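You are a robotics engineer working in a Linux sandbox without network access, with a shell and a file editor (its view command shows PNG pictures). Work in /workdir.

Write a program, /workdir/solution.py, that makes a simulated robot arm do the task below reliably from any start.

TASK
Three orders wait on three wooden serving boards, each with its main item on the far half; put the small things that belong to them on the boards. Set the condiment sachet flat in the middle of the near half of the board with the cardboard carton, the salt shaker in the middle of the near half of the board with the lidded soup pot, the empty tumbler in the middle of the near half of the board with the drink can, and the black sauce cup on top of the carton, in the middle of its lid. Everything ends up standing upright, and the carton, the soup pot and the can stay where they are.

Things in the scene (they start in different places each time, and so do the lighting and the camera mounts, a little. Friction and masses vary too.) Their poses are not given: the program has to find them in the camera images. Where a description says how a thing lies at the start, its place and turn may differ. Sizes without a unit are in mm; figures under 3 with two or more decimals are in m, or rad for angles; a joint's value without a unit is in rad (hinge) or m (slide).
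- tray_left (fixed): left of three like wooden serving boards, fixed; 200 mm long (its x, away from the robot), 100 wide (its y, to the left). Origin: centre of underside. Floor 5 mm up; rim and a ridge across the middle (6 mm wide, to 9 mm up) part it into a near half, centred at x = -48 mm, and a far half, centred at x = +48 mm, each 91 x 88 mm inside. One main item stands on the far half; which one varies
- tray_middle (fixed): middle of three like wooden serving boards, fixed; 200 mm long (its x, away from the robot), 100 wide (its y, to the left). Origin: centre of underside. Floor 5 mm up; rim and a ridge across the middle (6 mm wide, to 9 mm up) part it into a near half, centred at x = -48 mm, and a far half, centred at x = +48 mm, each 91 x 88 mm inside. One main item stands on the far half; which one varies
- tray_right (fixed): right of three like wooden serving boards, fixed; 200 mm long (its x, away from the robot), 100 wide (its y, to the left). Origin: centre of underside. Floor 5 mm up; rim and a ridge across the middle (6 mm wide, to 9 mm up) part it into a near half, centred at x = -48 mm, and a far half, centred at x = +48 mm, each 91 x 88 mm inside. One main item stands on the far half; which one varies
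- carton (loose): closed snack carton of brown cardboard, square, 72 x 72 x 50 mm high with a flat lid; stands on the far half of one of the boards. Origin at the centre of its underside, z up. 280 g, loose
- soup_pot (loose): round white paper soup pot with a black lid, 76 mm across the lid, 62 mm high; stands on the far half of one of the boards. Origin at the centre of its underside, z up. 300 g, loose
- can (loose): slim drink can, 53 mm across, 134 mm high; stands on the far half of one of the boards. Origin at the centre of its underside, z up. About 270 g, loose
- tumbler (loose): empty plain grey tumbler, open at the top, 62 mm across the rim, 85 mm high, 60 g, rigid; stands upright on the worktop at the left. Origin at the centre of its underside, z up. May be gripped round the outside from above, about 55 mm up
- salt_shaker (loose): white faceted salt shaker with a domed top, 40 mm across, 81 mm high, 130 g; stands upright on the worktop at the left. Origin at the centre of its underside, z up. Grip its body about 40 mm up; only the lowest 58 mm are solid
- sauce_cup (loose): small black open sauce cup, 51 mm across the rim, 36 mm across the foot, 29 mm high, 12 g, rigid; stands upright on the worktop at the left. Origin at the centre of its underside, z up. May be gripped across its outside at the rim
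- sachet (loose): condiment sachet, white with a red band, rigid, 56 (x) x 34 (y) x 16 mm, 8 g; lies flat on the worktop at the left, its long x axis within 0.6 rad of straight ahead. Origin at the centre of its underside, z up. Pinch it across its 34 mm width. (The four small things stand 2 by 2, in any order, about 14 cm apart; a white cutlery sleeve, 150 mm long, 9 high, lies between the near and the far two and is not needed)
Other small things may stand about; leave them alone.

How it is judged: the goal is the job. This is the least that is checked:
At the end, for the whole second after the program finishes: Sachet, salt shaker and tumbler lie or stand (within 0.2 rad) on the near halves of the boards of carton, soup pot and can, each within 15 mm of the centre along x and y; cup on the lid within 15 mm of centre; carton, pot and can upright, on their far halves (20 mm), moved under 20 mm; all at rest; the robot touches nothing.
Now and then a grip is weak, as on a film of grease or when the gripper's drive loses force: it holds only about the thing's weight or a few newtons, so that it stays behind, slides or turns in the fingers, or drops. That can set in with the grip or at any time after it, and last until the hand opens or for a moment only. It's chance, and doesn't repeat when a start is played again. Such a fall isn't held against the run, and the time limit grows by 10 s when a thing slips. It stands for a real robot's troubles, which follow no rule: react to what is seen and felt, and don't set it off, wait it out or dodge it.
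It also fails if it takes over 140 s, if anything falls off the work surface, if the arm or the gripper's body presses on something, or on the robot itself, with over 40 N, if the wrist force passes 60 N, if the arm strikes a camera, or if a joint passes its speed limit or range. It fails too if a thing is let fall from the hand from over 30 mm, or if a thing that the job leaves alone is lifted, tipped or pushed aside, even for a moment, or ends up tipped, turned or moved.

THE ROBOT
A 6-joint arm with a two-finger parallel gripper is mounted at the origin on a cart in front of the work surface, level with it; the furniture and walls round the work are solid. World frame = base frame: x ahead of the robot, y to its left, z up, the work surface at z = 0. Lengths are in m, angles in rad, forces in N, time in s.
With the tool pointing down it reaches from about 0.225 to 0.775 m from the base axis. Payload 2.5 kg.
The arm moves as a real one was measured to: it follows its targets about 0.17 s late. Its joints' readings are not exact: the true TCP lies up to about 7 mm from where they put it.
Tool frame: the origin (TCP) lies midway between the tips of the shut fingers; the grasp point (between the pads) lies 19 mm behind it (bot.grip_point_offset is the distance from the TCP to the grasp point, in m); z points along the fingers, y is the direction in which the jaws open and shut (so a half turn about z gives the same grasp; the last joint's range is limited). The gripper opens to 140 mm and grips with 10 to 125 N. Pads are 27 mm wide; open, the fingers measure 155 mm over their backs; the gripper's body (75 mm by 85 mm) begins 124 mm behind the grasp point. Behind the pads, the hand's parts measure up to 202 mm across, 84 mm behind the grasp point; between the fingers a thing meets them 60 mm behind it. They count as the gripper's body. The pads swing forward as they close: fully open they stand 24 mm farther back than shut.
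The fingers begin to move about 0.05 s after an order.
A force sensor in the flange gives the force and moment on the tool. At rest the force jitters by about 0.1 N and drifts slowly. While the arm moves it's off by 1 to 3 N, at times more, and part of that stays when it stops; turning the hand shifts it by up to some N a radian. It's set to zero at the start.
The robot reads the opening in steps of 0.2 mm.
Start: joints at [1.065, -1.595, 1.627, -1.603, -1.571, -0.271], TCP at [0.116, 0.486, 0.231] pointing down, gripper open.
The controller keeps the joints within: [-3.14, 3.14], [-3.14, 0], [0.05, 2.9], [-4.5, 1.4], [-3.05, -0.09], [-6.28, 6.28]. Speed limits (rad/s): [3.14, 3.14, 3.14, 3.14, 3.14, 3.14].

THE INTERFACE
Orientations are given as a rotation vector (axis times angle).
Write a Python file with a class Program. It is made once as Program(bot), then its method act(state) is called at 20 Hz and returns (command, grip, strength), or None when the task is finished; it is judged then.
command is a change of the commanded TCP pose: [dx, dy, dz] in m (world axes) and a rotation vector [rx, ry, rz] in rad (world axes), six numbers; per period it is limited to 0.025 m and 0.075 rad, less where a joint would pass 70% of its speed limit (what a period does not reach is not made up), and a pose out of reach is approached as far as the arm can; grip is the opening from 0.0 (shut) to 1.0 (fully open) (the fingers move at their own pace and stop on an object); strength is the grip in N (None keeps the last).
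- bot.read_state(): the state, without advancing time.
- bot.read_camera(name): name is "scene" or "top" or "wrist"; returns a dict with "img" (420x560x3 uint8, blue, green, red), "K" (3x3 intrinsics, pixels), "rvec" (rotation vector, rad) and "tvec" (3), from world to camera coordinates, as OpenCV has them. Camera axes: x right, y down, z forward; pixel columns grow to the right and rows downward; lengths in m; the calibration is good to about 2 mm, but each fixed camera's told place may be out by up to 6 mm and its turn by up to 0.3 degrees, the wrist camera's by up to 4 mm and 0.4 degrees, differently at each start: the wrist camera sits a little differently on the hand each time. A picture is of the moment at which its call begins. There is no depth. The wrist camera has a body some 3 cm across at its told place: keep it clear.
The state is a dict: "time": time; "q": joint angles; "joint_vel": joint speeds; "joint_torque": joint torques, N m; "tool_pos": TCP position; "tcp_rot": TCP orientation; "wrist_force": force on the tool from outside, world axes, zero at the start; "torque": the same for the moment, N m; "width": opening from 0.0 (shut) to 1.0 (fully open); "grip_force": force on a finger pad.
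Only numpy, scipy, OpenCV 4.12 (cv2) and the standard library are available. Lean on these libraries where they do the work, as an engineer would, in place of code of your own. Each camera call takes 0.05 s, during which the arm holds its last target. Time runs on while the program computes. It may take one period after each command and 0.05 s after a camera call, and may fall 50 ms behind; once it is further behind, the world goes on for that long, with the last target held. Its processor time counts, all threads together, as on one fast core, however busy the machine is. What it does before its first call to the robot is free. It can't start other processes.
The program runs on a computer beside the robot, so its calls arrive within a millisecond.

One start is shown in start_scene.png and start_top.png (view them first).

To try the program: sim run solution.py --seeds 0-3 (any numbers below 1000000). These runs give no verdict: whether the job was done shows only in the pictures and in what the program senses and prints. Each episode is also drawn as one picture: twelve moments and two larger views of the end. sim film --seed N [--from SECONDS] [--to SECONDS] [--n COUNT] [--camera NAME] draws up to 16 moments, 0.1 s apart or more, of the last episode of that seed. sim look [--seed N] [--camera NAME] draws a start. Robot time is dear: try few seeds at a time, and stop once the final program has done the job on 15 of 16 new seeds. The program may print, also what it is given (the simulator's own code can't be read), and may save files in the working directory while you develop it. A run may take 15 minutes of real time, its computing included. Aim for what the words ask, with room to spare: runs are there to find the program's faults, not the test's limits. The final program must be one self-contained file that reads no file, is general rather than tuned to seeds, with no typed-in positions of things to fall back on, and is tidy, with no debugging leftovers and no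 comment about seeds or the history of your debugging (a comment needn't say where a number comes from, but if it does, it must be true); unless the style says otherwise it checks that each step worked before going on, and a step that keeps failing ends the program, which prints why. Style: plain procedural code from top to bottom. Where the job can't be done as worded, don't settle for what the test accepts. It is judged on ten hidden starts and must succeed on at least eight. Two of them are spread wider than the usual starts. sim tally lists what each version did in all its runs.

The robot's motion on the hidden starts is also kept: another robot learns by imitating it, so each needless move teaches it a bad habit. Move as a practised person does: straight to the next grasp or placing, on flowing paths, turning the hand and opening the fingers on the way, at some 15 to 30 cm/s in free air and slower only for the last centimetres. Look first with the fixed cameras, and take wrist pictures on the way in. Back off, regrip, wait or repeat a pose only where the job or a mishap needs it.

View /workdir/start_scene.png

View /workdir/start_top.png

```bash
cd /workdir; ls -la; sim --help; sim run --help; sim look --help; sim film --help; nproc; python3 -c "import cv2,scipy,numpy;print(cv2.__version__,scipy.__version__,numpy.__version__)"
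```

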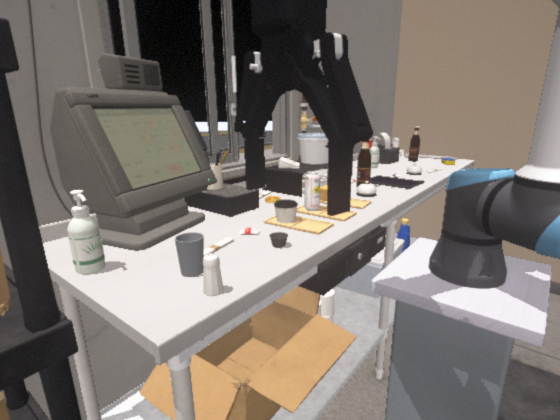

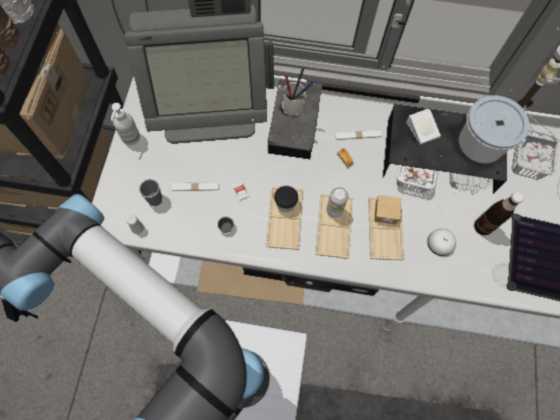

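```text
total 620
drwxr-xr-x  3 agent agent   4096 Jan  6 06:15 .
drwxr-xr-x 23 root  root    4096 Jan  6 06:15 ..
drwxr-xr-x  2 agent agent   4096 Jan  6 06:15 pics
-rw-r--r--  1 agent agent 350226 Jan  1  1970 start_scene.png
-rw-r--r--  1 agent agent 268478 Jan  1  1970 start_top.png
usage: sim [-h] {run,look,film,tally} ...

positional arguments:
  {run,look,film,tally}

options:
  -h, --help            show this help message and exit
usage: sim run [-h] [--seeds SEEDS] [--film] program

positional arguments:
  program

options:
  -h, --help     show this help message and exit
  --seeds SEEDS
  --film
usage: sim look [-h] [--seed SEED] [--camera CAMERA]

options:
  -h, --help       show this help message and exit
  --seed SEED
  --camera CAMERA
usage: sim film [-h] [--seed SEED] [--from START] [--to STOP] [--n N]
                [--camera CAMERA]

options:
  -h, --help       show this help message and exit
  --seed SEED
  --from START
  --to STOP
  --n N
  --camera CAMERA
4
4.12.0 1.16.1 2.3.5
```

```bash
cd /workdir; for s in 0 1 2; do sim look --seed $s --camera top; done; sim look --seed 0 --camera wrist; sim look --seed 0; ls -la pics; sim tally
```

```text
picture: /workdir/pics/look_1.png
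picture: /workdir/pics/look_2.png
picture: /workdir/pics/look_3.png
picture: /workdir/pics/look_4.png
picture: /workdir/pics/look_5.png
total 1528
drwxr-xr-x 2 agent agent   4096 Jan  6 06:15 .
drwxr-xr-x 3 agent agent   4096 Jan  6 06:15 ..
-rw-r--r-- 1 agent agent 265154 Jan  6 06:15 look_1.png
-rw-r--r-- 1 agent agent 263816 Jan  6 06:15 look_2.png
-rw-r--r-- 1 agent agent 272938 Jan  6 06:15 look_3.png
-rw-r--r-- 1 agent agent 404177 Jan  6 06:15 look_4.png
-rw-r--r-- 1 agent agent 343293 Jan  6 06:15 look_5.png
no runs yet
```

```bash
cd /workdir; for s in 3 4 5 6 7 8; do sim look --seed $s --camera top; done; python3 -c "
import cv2,numpy as np
ims=[cv2.imread(f'pics/look_{i}.png') for i in [1,2,3,6,7,8,9,10,11]]
print(ims[0].shape)
cv2.imwrite('m.png',np.vstack([np.hstack(ims[i:i+3]) for i in (0,3,6)]))
"
```

View /workdir/m.png

View /workdir/pics/look_4.png

```text
picture: /workdir/pics/look_6.png
picture: /workdir/pics/look_7.png
picture: /workdir/pics/look_8.png
picture: /workdir/pics/look_9.png
picture: /workdir/pics/look_10.png
picture: /workdir/pics/look_11.png
(420, 560, 3)
```

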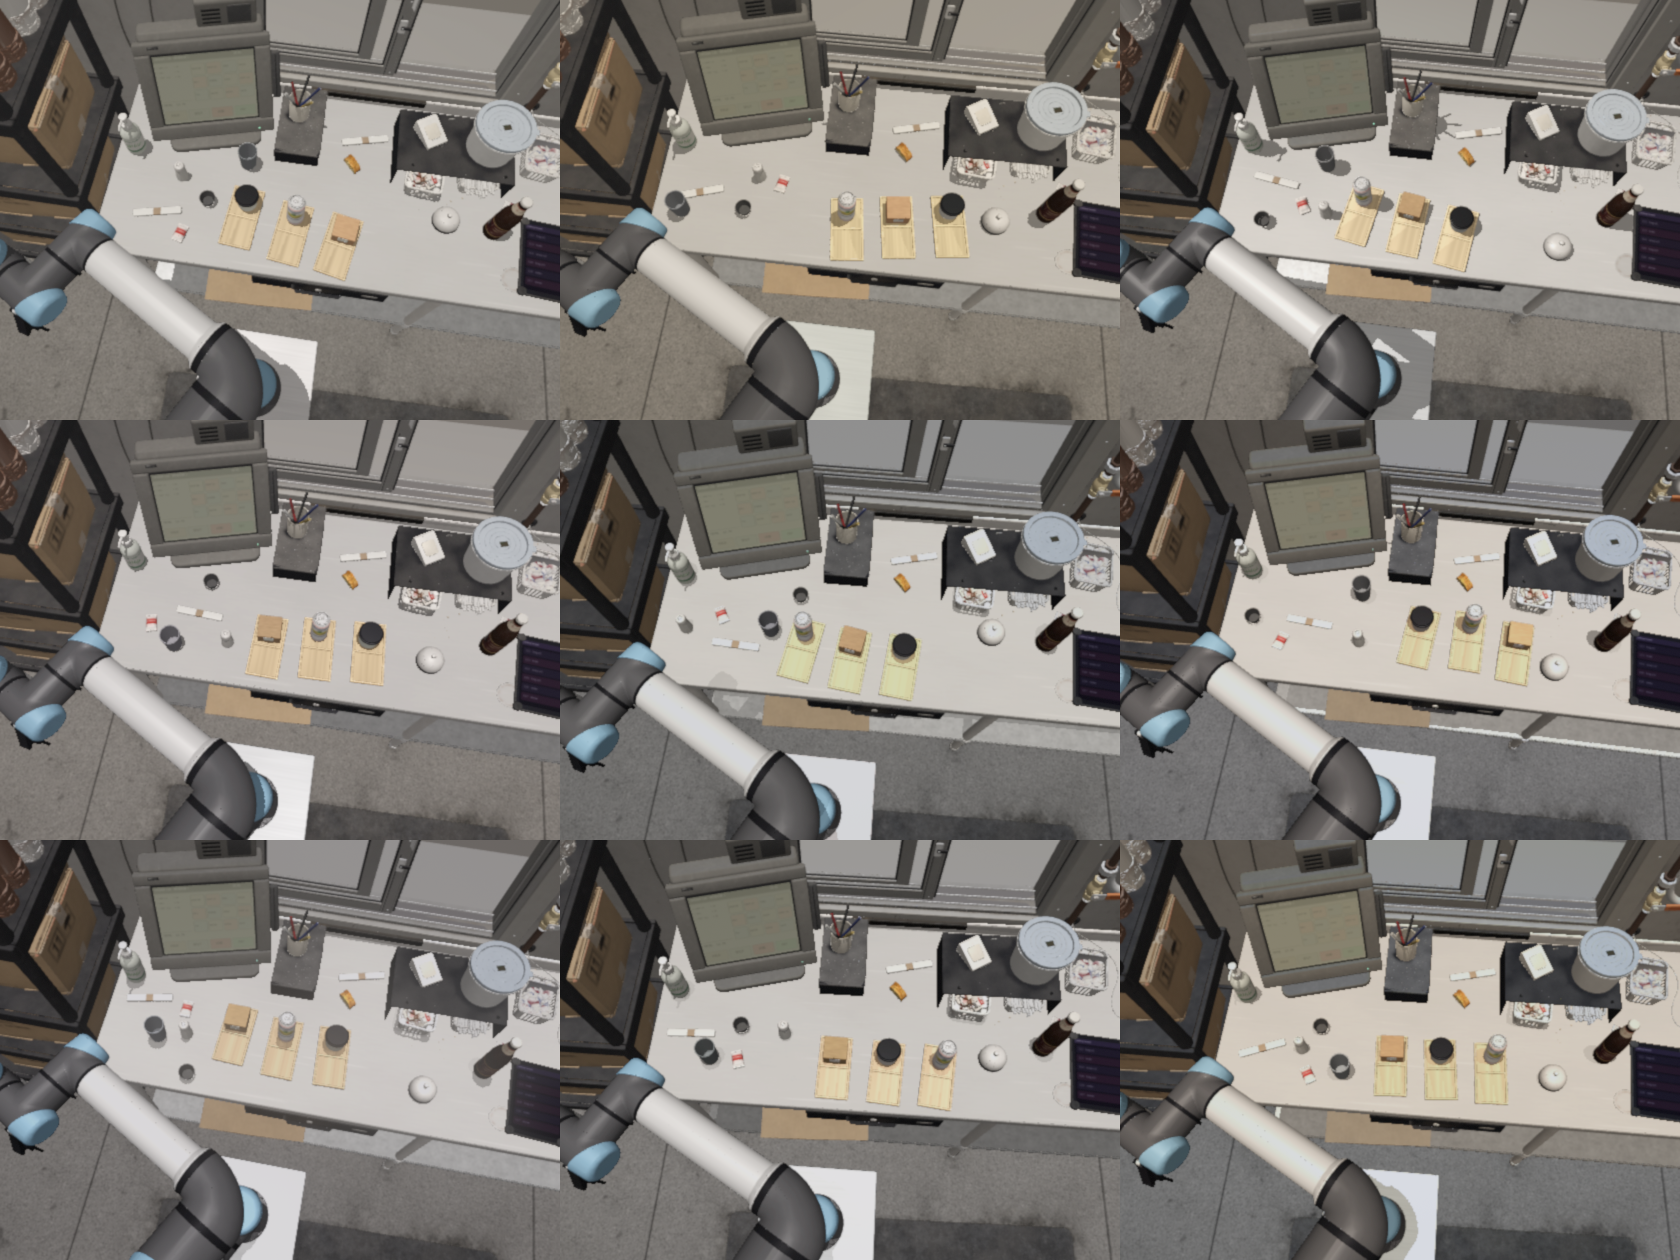

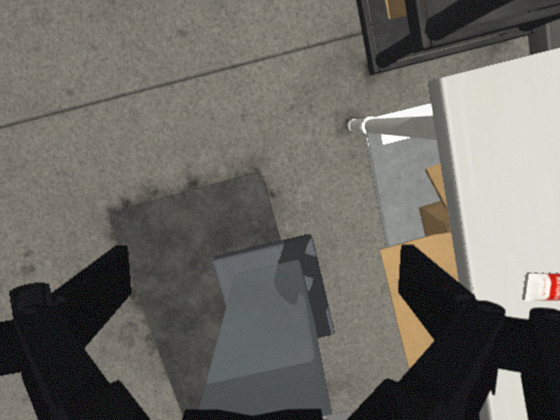

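```bash
cd /workdir; mkdir -p data dev; cat > dev/probe0.py <<'E'
import numpy as np, pickle, time, os
class Program:
    def __init__(s,bot):
        d={n:bot.read_camera(n) for n in ('top','scene','wrist')}
        d['state']=bot.read_state()
        d['off']=bot.grip_point_offset
        n=len([f for f in os.listdir('/workdir/data') if f.startswith('s_')])
        pickle.dump(d,open('/workdir/data/s_%d.pkl'%time.time_ns(),'wb'))
        np.set_printoptions(precision=4,suppress=True)
        import cv2
        for n in ('top','scene','wrist'):
            c=d[n];R=cv2.Rodrigues(np.array(c['rvec'],float))[0]
            print(n,np.array(c['K']).ravel(),-R.T@np.array(c['tvec']).ravel(),R.ravel())
        print(d['state'],d['off'],[a for a in dir(bot) if a[0]!='_'])
    def act(s,st): return None
E
time sim run dev/probe0.py --seeds 0-1; ls data pics
```

```text
seed 0: ran (1.45 s)
  peaks (forces smoothed over 0.04 s; joint_speed as a share of its limit): {'wrist_N': 0.02, 'joint_speed': 0.0}
  printed:
    top [507.2953   0.     270.8736   0.     507.2953 207.8297   0.       0.
       1.    ] [-0.0636 -0.0556  1.4752] [ 0.1461 -0.9893  0.002  -0.9145 -0.1359 -0.381   0.3772  0.0538 -0.9246]
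    scene [345.2718   0.     281.7441   0.     345.2718 209.8259   0.       0.
       1.    ] [-0.1117  0.7755  0.3435] [-0.7964 -0.6042 -0.0253 -0.1624  0.254  -0.9535  0.5825 -0.7553 -0.3004]
    wrist [401.7919   0.     275.4124   0.     401.7919 213.672    0.       0.
       1.    ] [0.1375 0.554  0.4549] [ 0.9726 -0.2323  0.0005 -0.2272 -0.9508  0.2106 -0.0485 -0.2049 -0.9776]
    {'time': 0.15, 'q': array([ 1.0647, -1.5945,  1.6272, -1.6035, -1.5708, -0.2713]), 'joint_vel': array([-0.001 , -0.0005, -0.0018,  0.0012, -0.0011, -0.0003]), 'joint_torque': array([ -0.0001, -22.8206, -23.6995,  -2.6119,   0.0235,   0.0167]), 'tool_pos': array([0.1163, 0.4863, 0.2312]), 'tcp_rot': array([ 2.4663,  1.946 , -0.    ]), 'wrist_force': array([-0.0338,  0.1267, -0.0967]), 'torque': array([-0.0006,  0.0056, -0.007 ]), 'grip_force': 0.0, 'width': 1.0003499999999999} 0.0188 ['MotionError', 'grip_point_offset', 'read_camera', 'read_state']
seed 1: ran (1.45 s)
  peaks (forces smoothed over 0.04 s; joint_speed as a share of its limit): {'wrist_N': 0.02, 'joint_speed': 0.0}
  printed:
    top [507.2953   0.     270.8736   0.     507.2953 207.8297   0.       0.
       1.    ] [-0.0638 -0.0663  1.4708] [ 0.1141 -0.9934 -0.0107 -0.9265 -0.1026 -0.362   0.3585  0.0512 -0.9321]
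    scene [345.2718   0.     281.7441   0.     345.2718 209.8259   0.       0.
       1.    ] [-0.0955  0.7939  0.3462] [-0.774  -0.6332 -0.005  -0.19    0.2398 -0.952   0.604  -0.7359 -0.3059]
    wrist [401.7919   0.     275.4124   0.     401.7919 213.672    0.       0.
       1.    ] [0.1375 0.554  0.4549] [ 0.9726 -0.2323  0.0005 -0.2272 -0.9508  0.2106 -0.0485 -0.2049 -0.9776]
    {'time': 0.15, 'q': array([ 1.0647, -1.5945,  1.6272, -1.6035, -1.5708, -0.2713]), 'joint_vel': array([-0.0004,  0.0001, -0.0005, -0.0007, -0.001 , -0.0001]), 'joint_torque': array([  0.0182, -22.7937, -23.673 ,  -2.6049,   0.0174,  -0.0173]), 'tool_pos': array([0.1163, 0.4863, 0.2312]), 'tcp_rot': array([-2.4664, -1.9459, -0.    ]), 'wrist_force': array([ 0.1335, -0.0301,  0.0143]), 'torque': array([-0.0018, -0.0053,  0.0094]), 'grip_force': 0.0, 'width': 1.0003499999999999} 0.0188 ['MotionError', 'grip_point_offset', 'read_camera', 'read_state']
2 run
data:
s_1799216193108566630.pkl
s_1799216193254718413.pkl

pics:
look_1.png
look_10.png
look_11.png
look_2.png
look_3.png
look_4.png
look_5.png
look_6.png
look_7.png
look_8.png
look_9.png

real	0m4.016s
user	0m0.038s
sys	0m0.000s
```

```bash
cd /workdir; sed -i "/np.set_printoptions/,/print(d\['state'\]/d" dev/probe0.py; sim run dev/probe0.py --seeds 2-23 | grep -c ran; i=0; for f in $(ls data/s_*.pkl); do mv $f data/start_$i.pkl; i=$((i+1)); done
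cat > dev/rect.py <<'E'
import numpy as np,cv2,pickle,sys
def rect(c,z,x0=.28,x1=.80,y0=-.45,y1=.55,s=.0015):
    R=cv2.Rodrigues(np.array(c['rvec'],float))[0];t=np.array(c['tvec']).ravel();K=np.array(c['K'])
    A=np.array([[0,-s,x1],[-s,0,y1],[0,0,1]])
    H=K@np.c_[R[:,0],R[:,1],R[:,2]*z+t]@A
    return cv2.warpPerspective(c['img'],H,(int((y1-y0)/s),int((x1-x0)/s)),flags=cv2.INTER_CUBIC|cv2.WARP_INVERSE_MAP)
if __name__=='__main__':
  for k in range(2):
    ims=[]
    for i in range(12*k,12*k+12):
        d=pickle.load(open(f'data/start_{i}.pkl','rb'))
        im=rect(d['top'],0)
        for y in np.arange(-.4,.55,.1): cv2.putText(im,'%.1f'%y,(int((.55-y)/.0015)-10,340),0,.35,(0,255,0))
        for x in np.arange(.3,.8,.1): cv2.putText(im,'%.1f'%x,(0,int((.8-x)/.0015)+4),0,.35,(0,255,0))
        cv2.putText(im,str(i),(30,20),0,.7,(0,0,255),2)
        ims.append(im)
    cv2.imwrite(f'm{k}.png',np.vstack([np.hstack(ims[i:i+3]) for i in (0,3,6,9)]))
E
python3 dev/rect.py
```

View /workdir/m0.png

View /workdir/m1.png

```text
22
```

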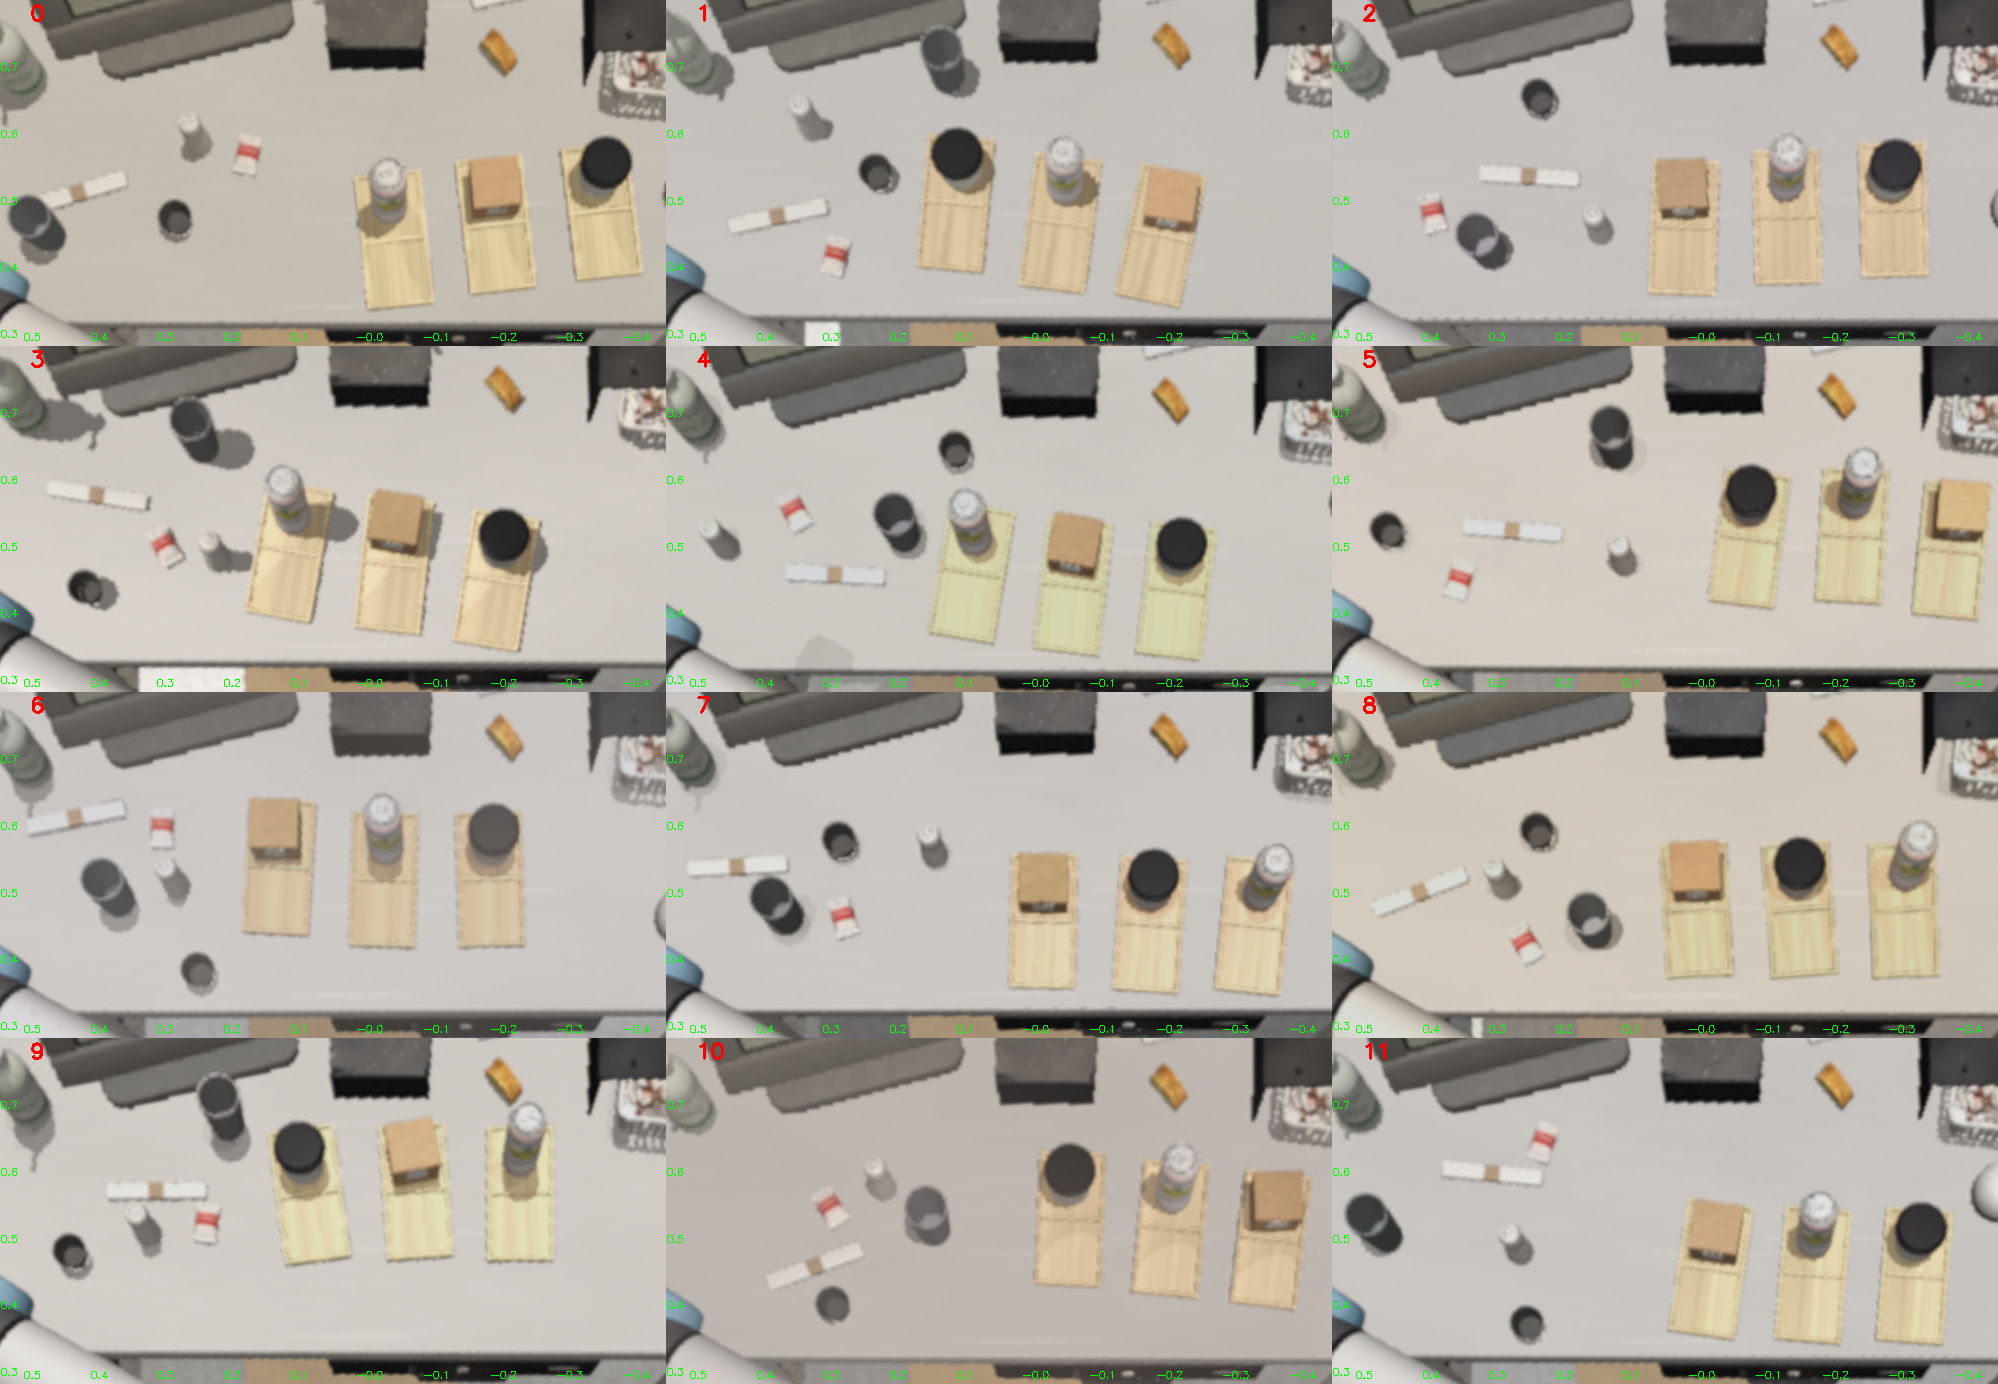

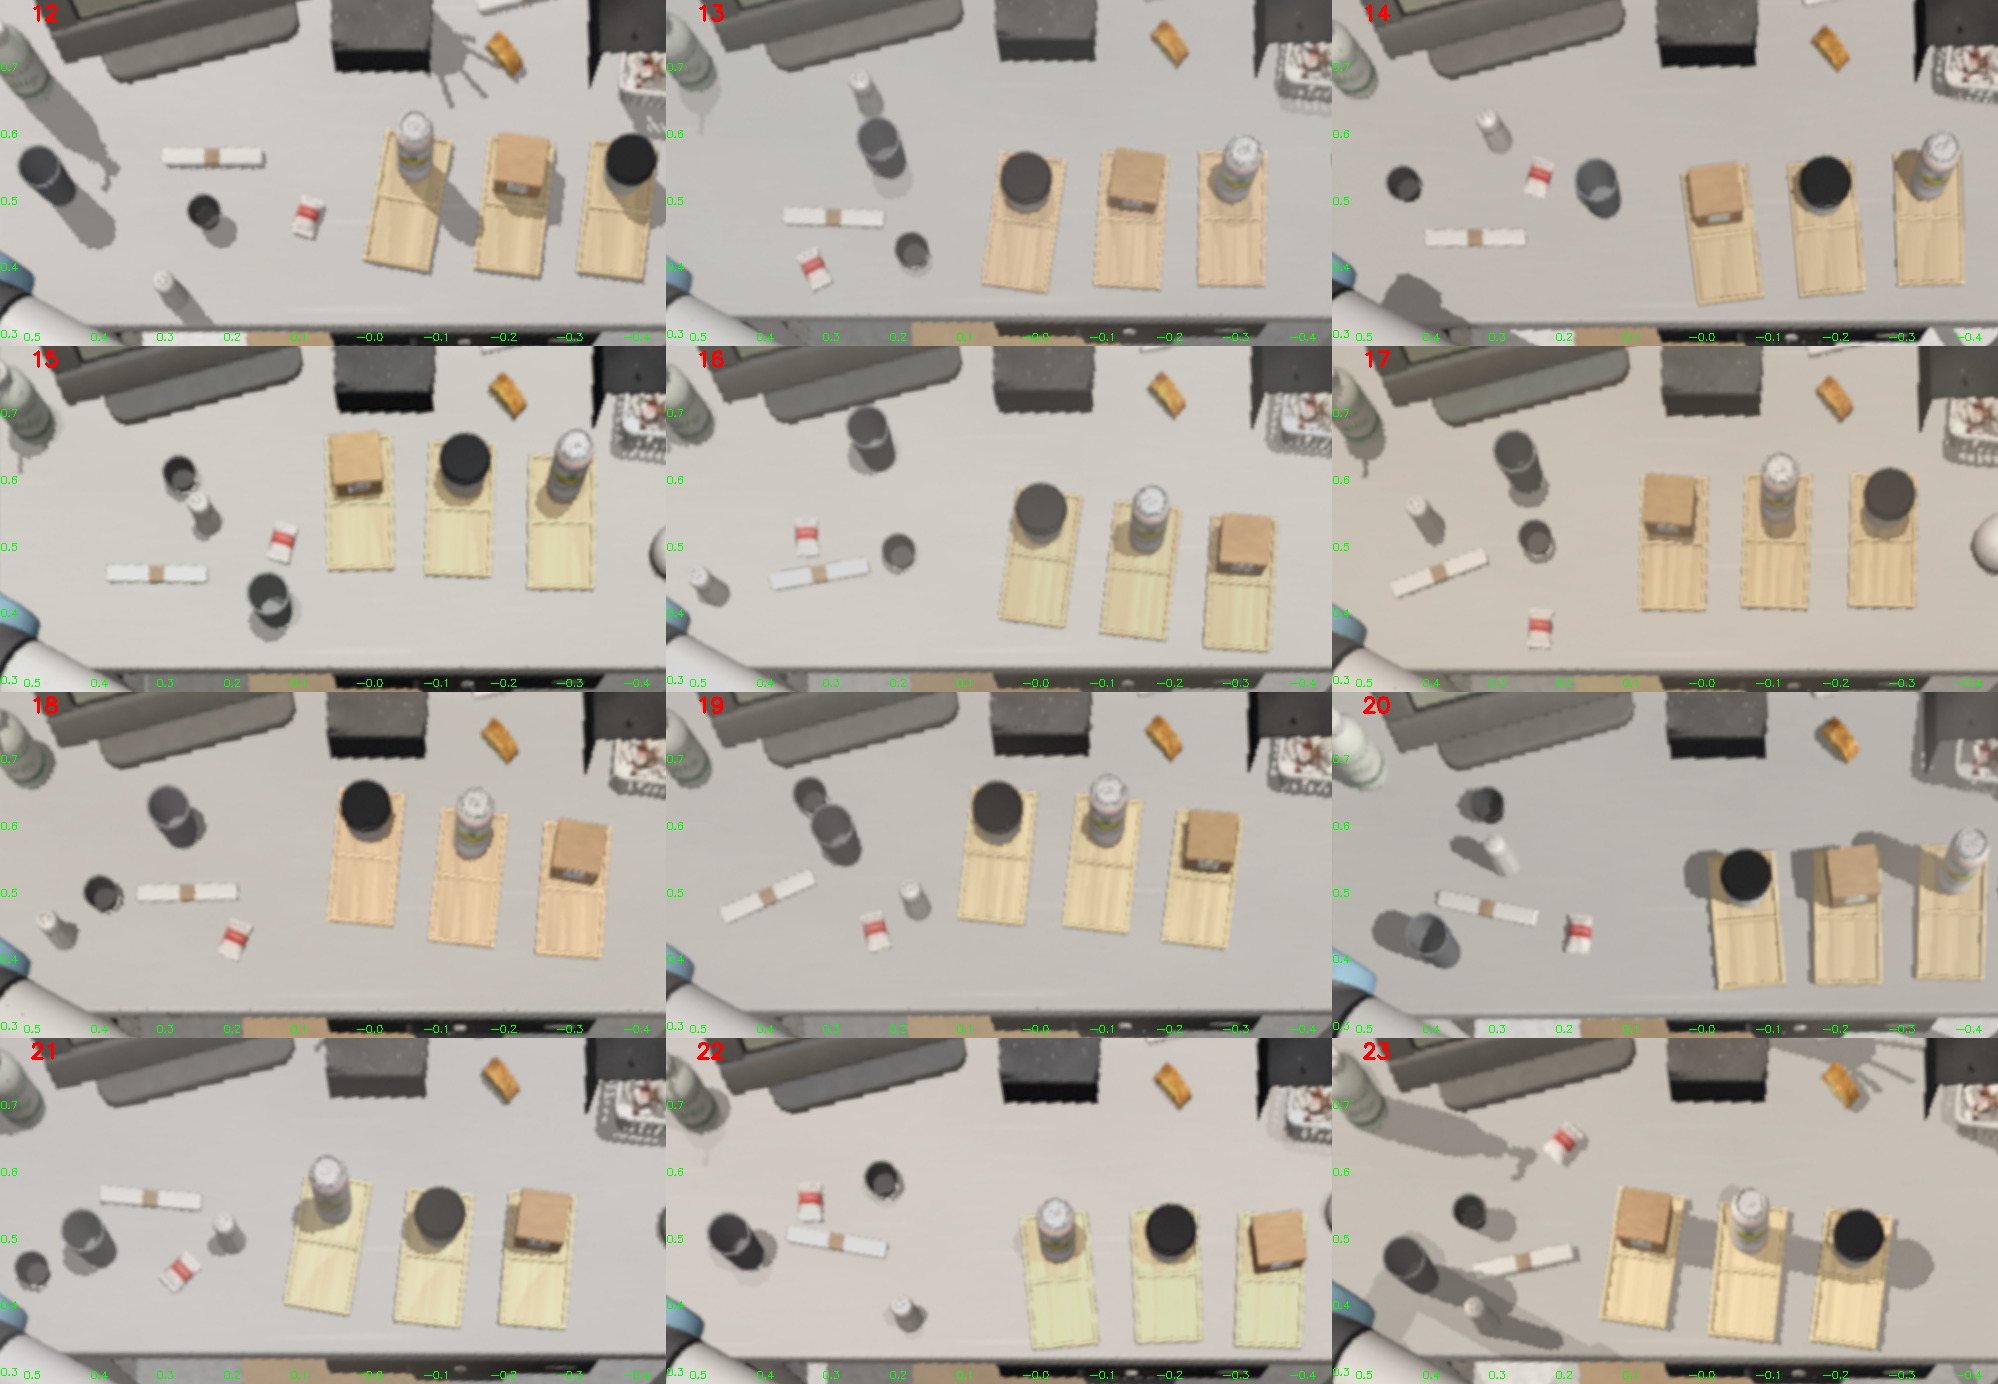

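```bash
cd /workdir; python3 -c "
import cv2,numpy as np,pickle
ims=[]
for i in [0,1,3,12,15,19,20,22,23]:
    d=pickle.load(open(f'data/start_{i}.pkl','rb'))
    ims.append(cv2.resize(d['scene']['img'][130:330,60:400],None,fx=2,fy=2,interpolation=cv2.INTER_CUBIC))
cv2.imwrite('m.png',np.vstack([np.hstack(ims[i:i+3]) for i in (0,3,6)]))
d=pickle.load(open(f'data/start_1.pkl','rb'))
cv2.imwrite('m1.png',cv2.resize(d['top']['img'][130:300,110:400],None,fx=6,fy=6,interpolation=cv2.INTER_CUBIC))
"
```

View /workdir/m.png

View /workdir/m1.png

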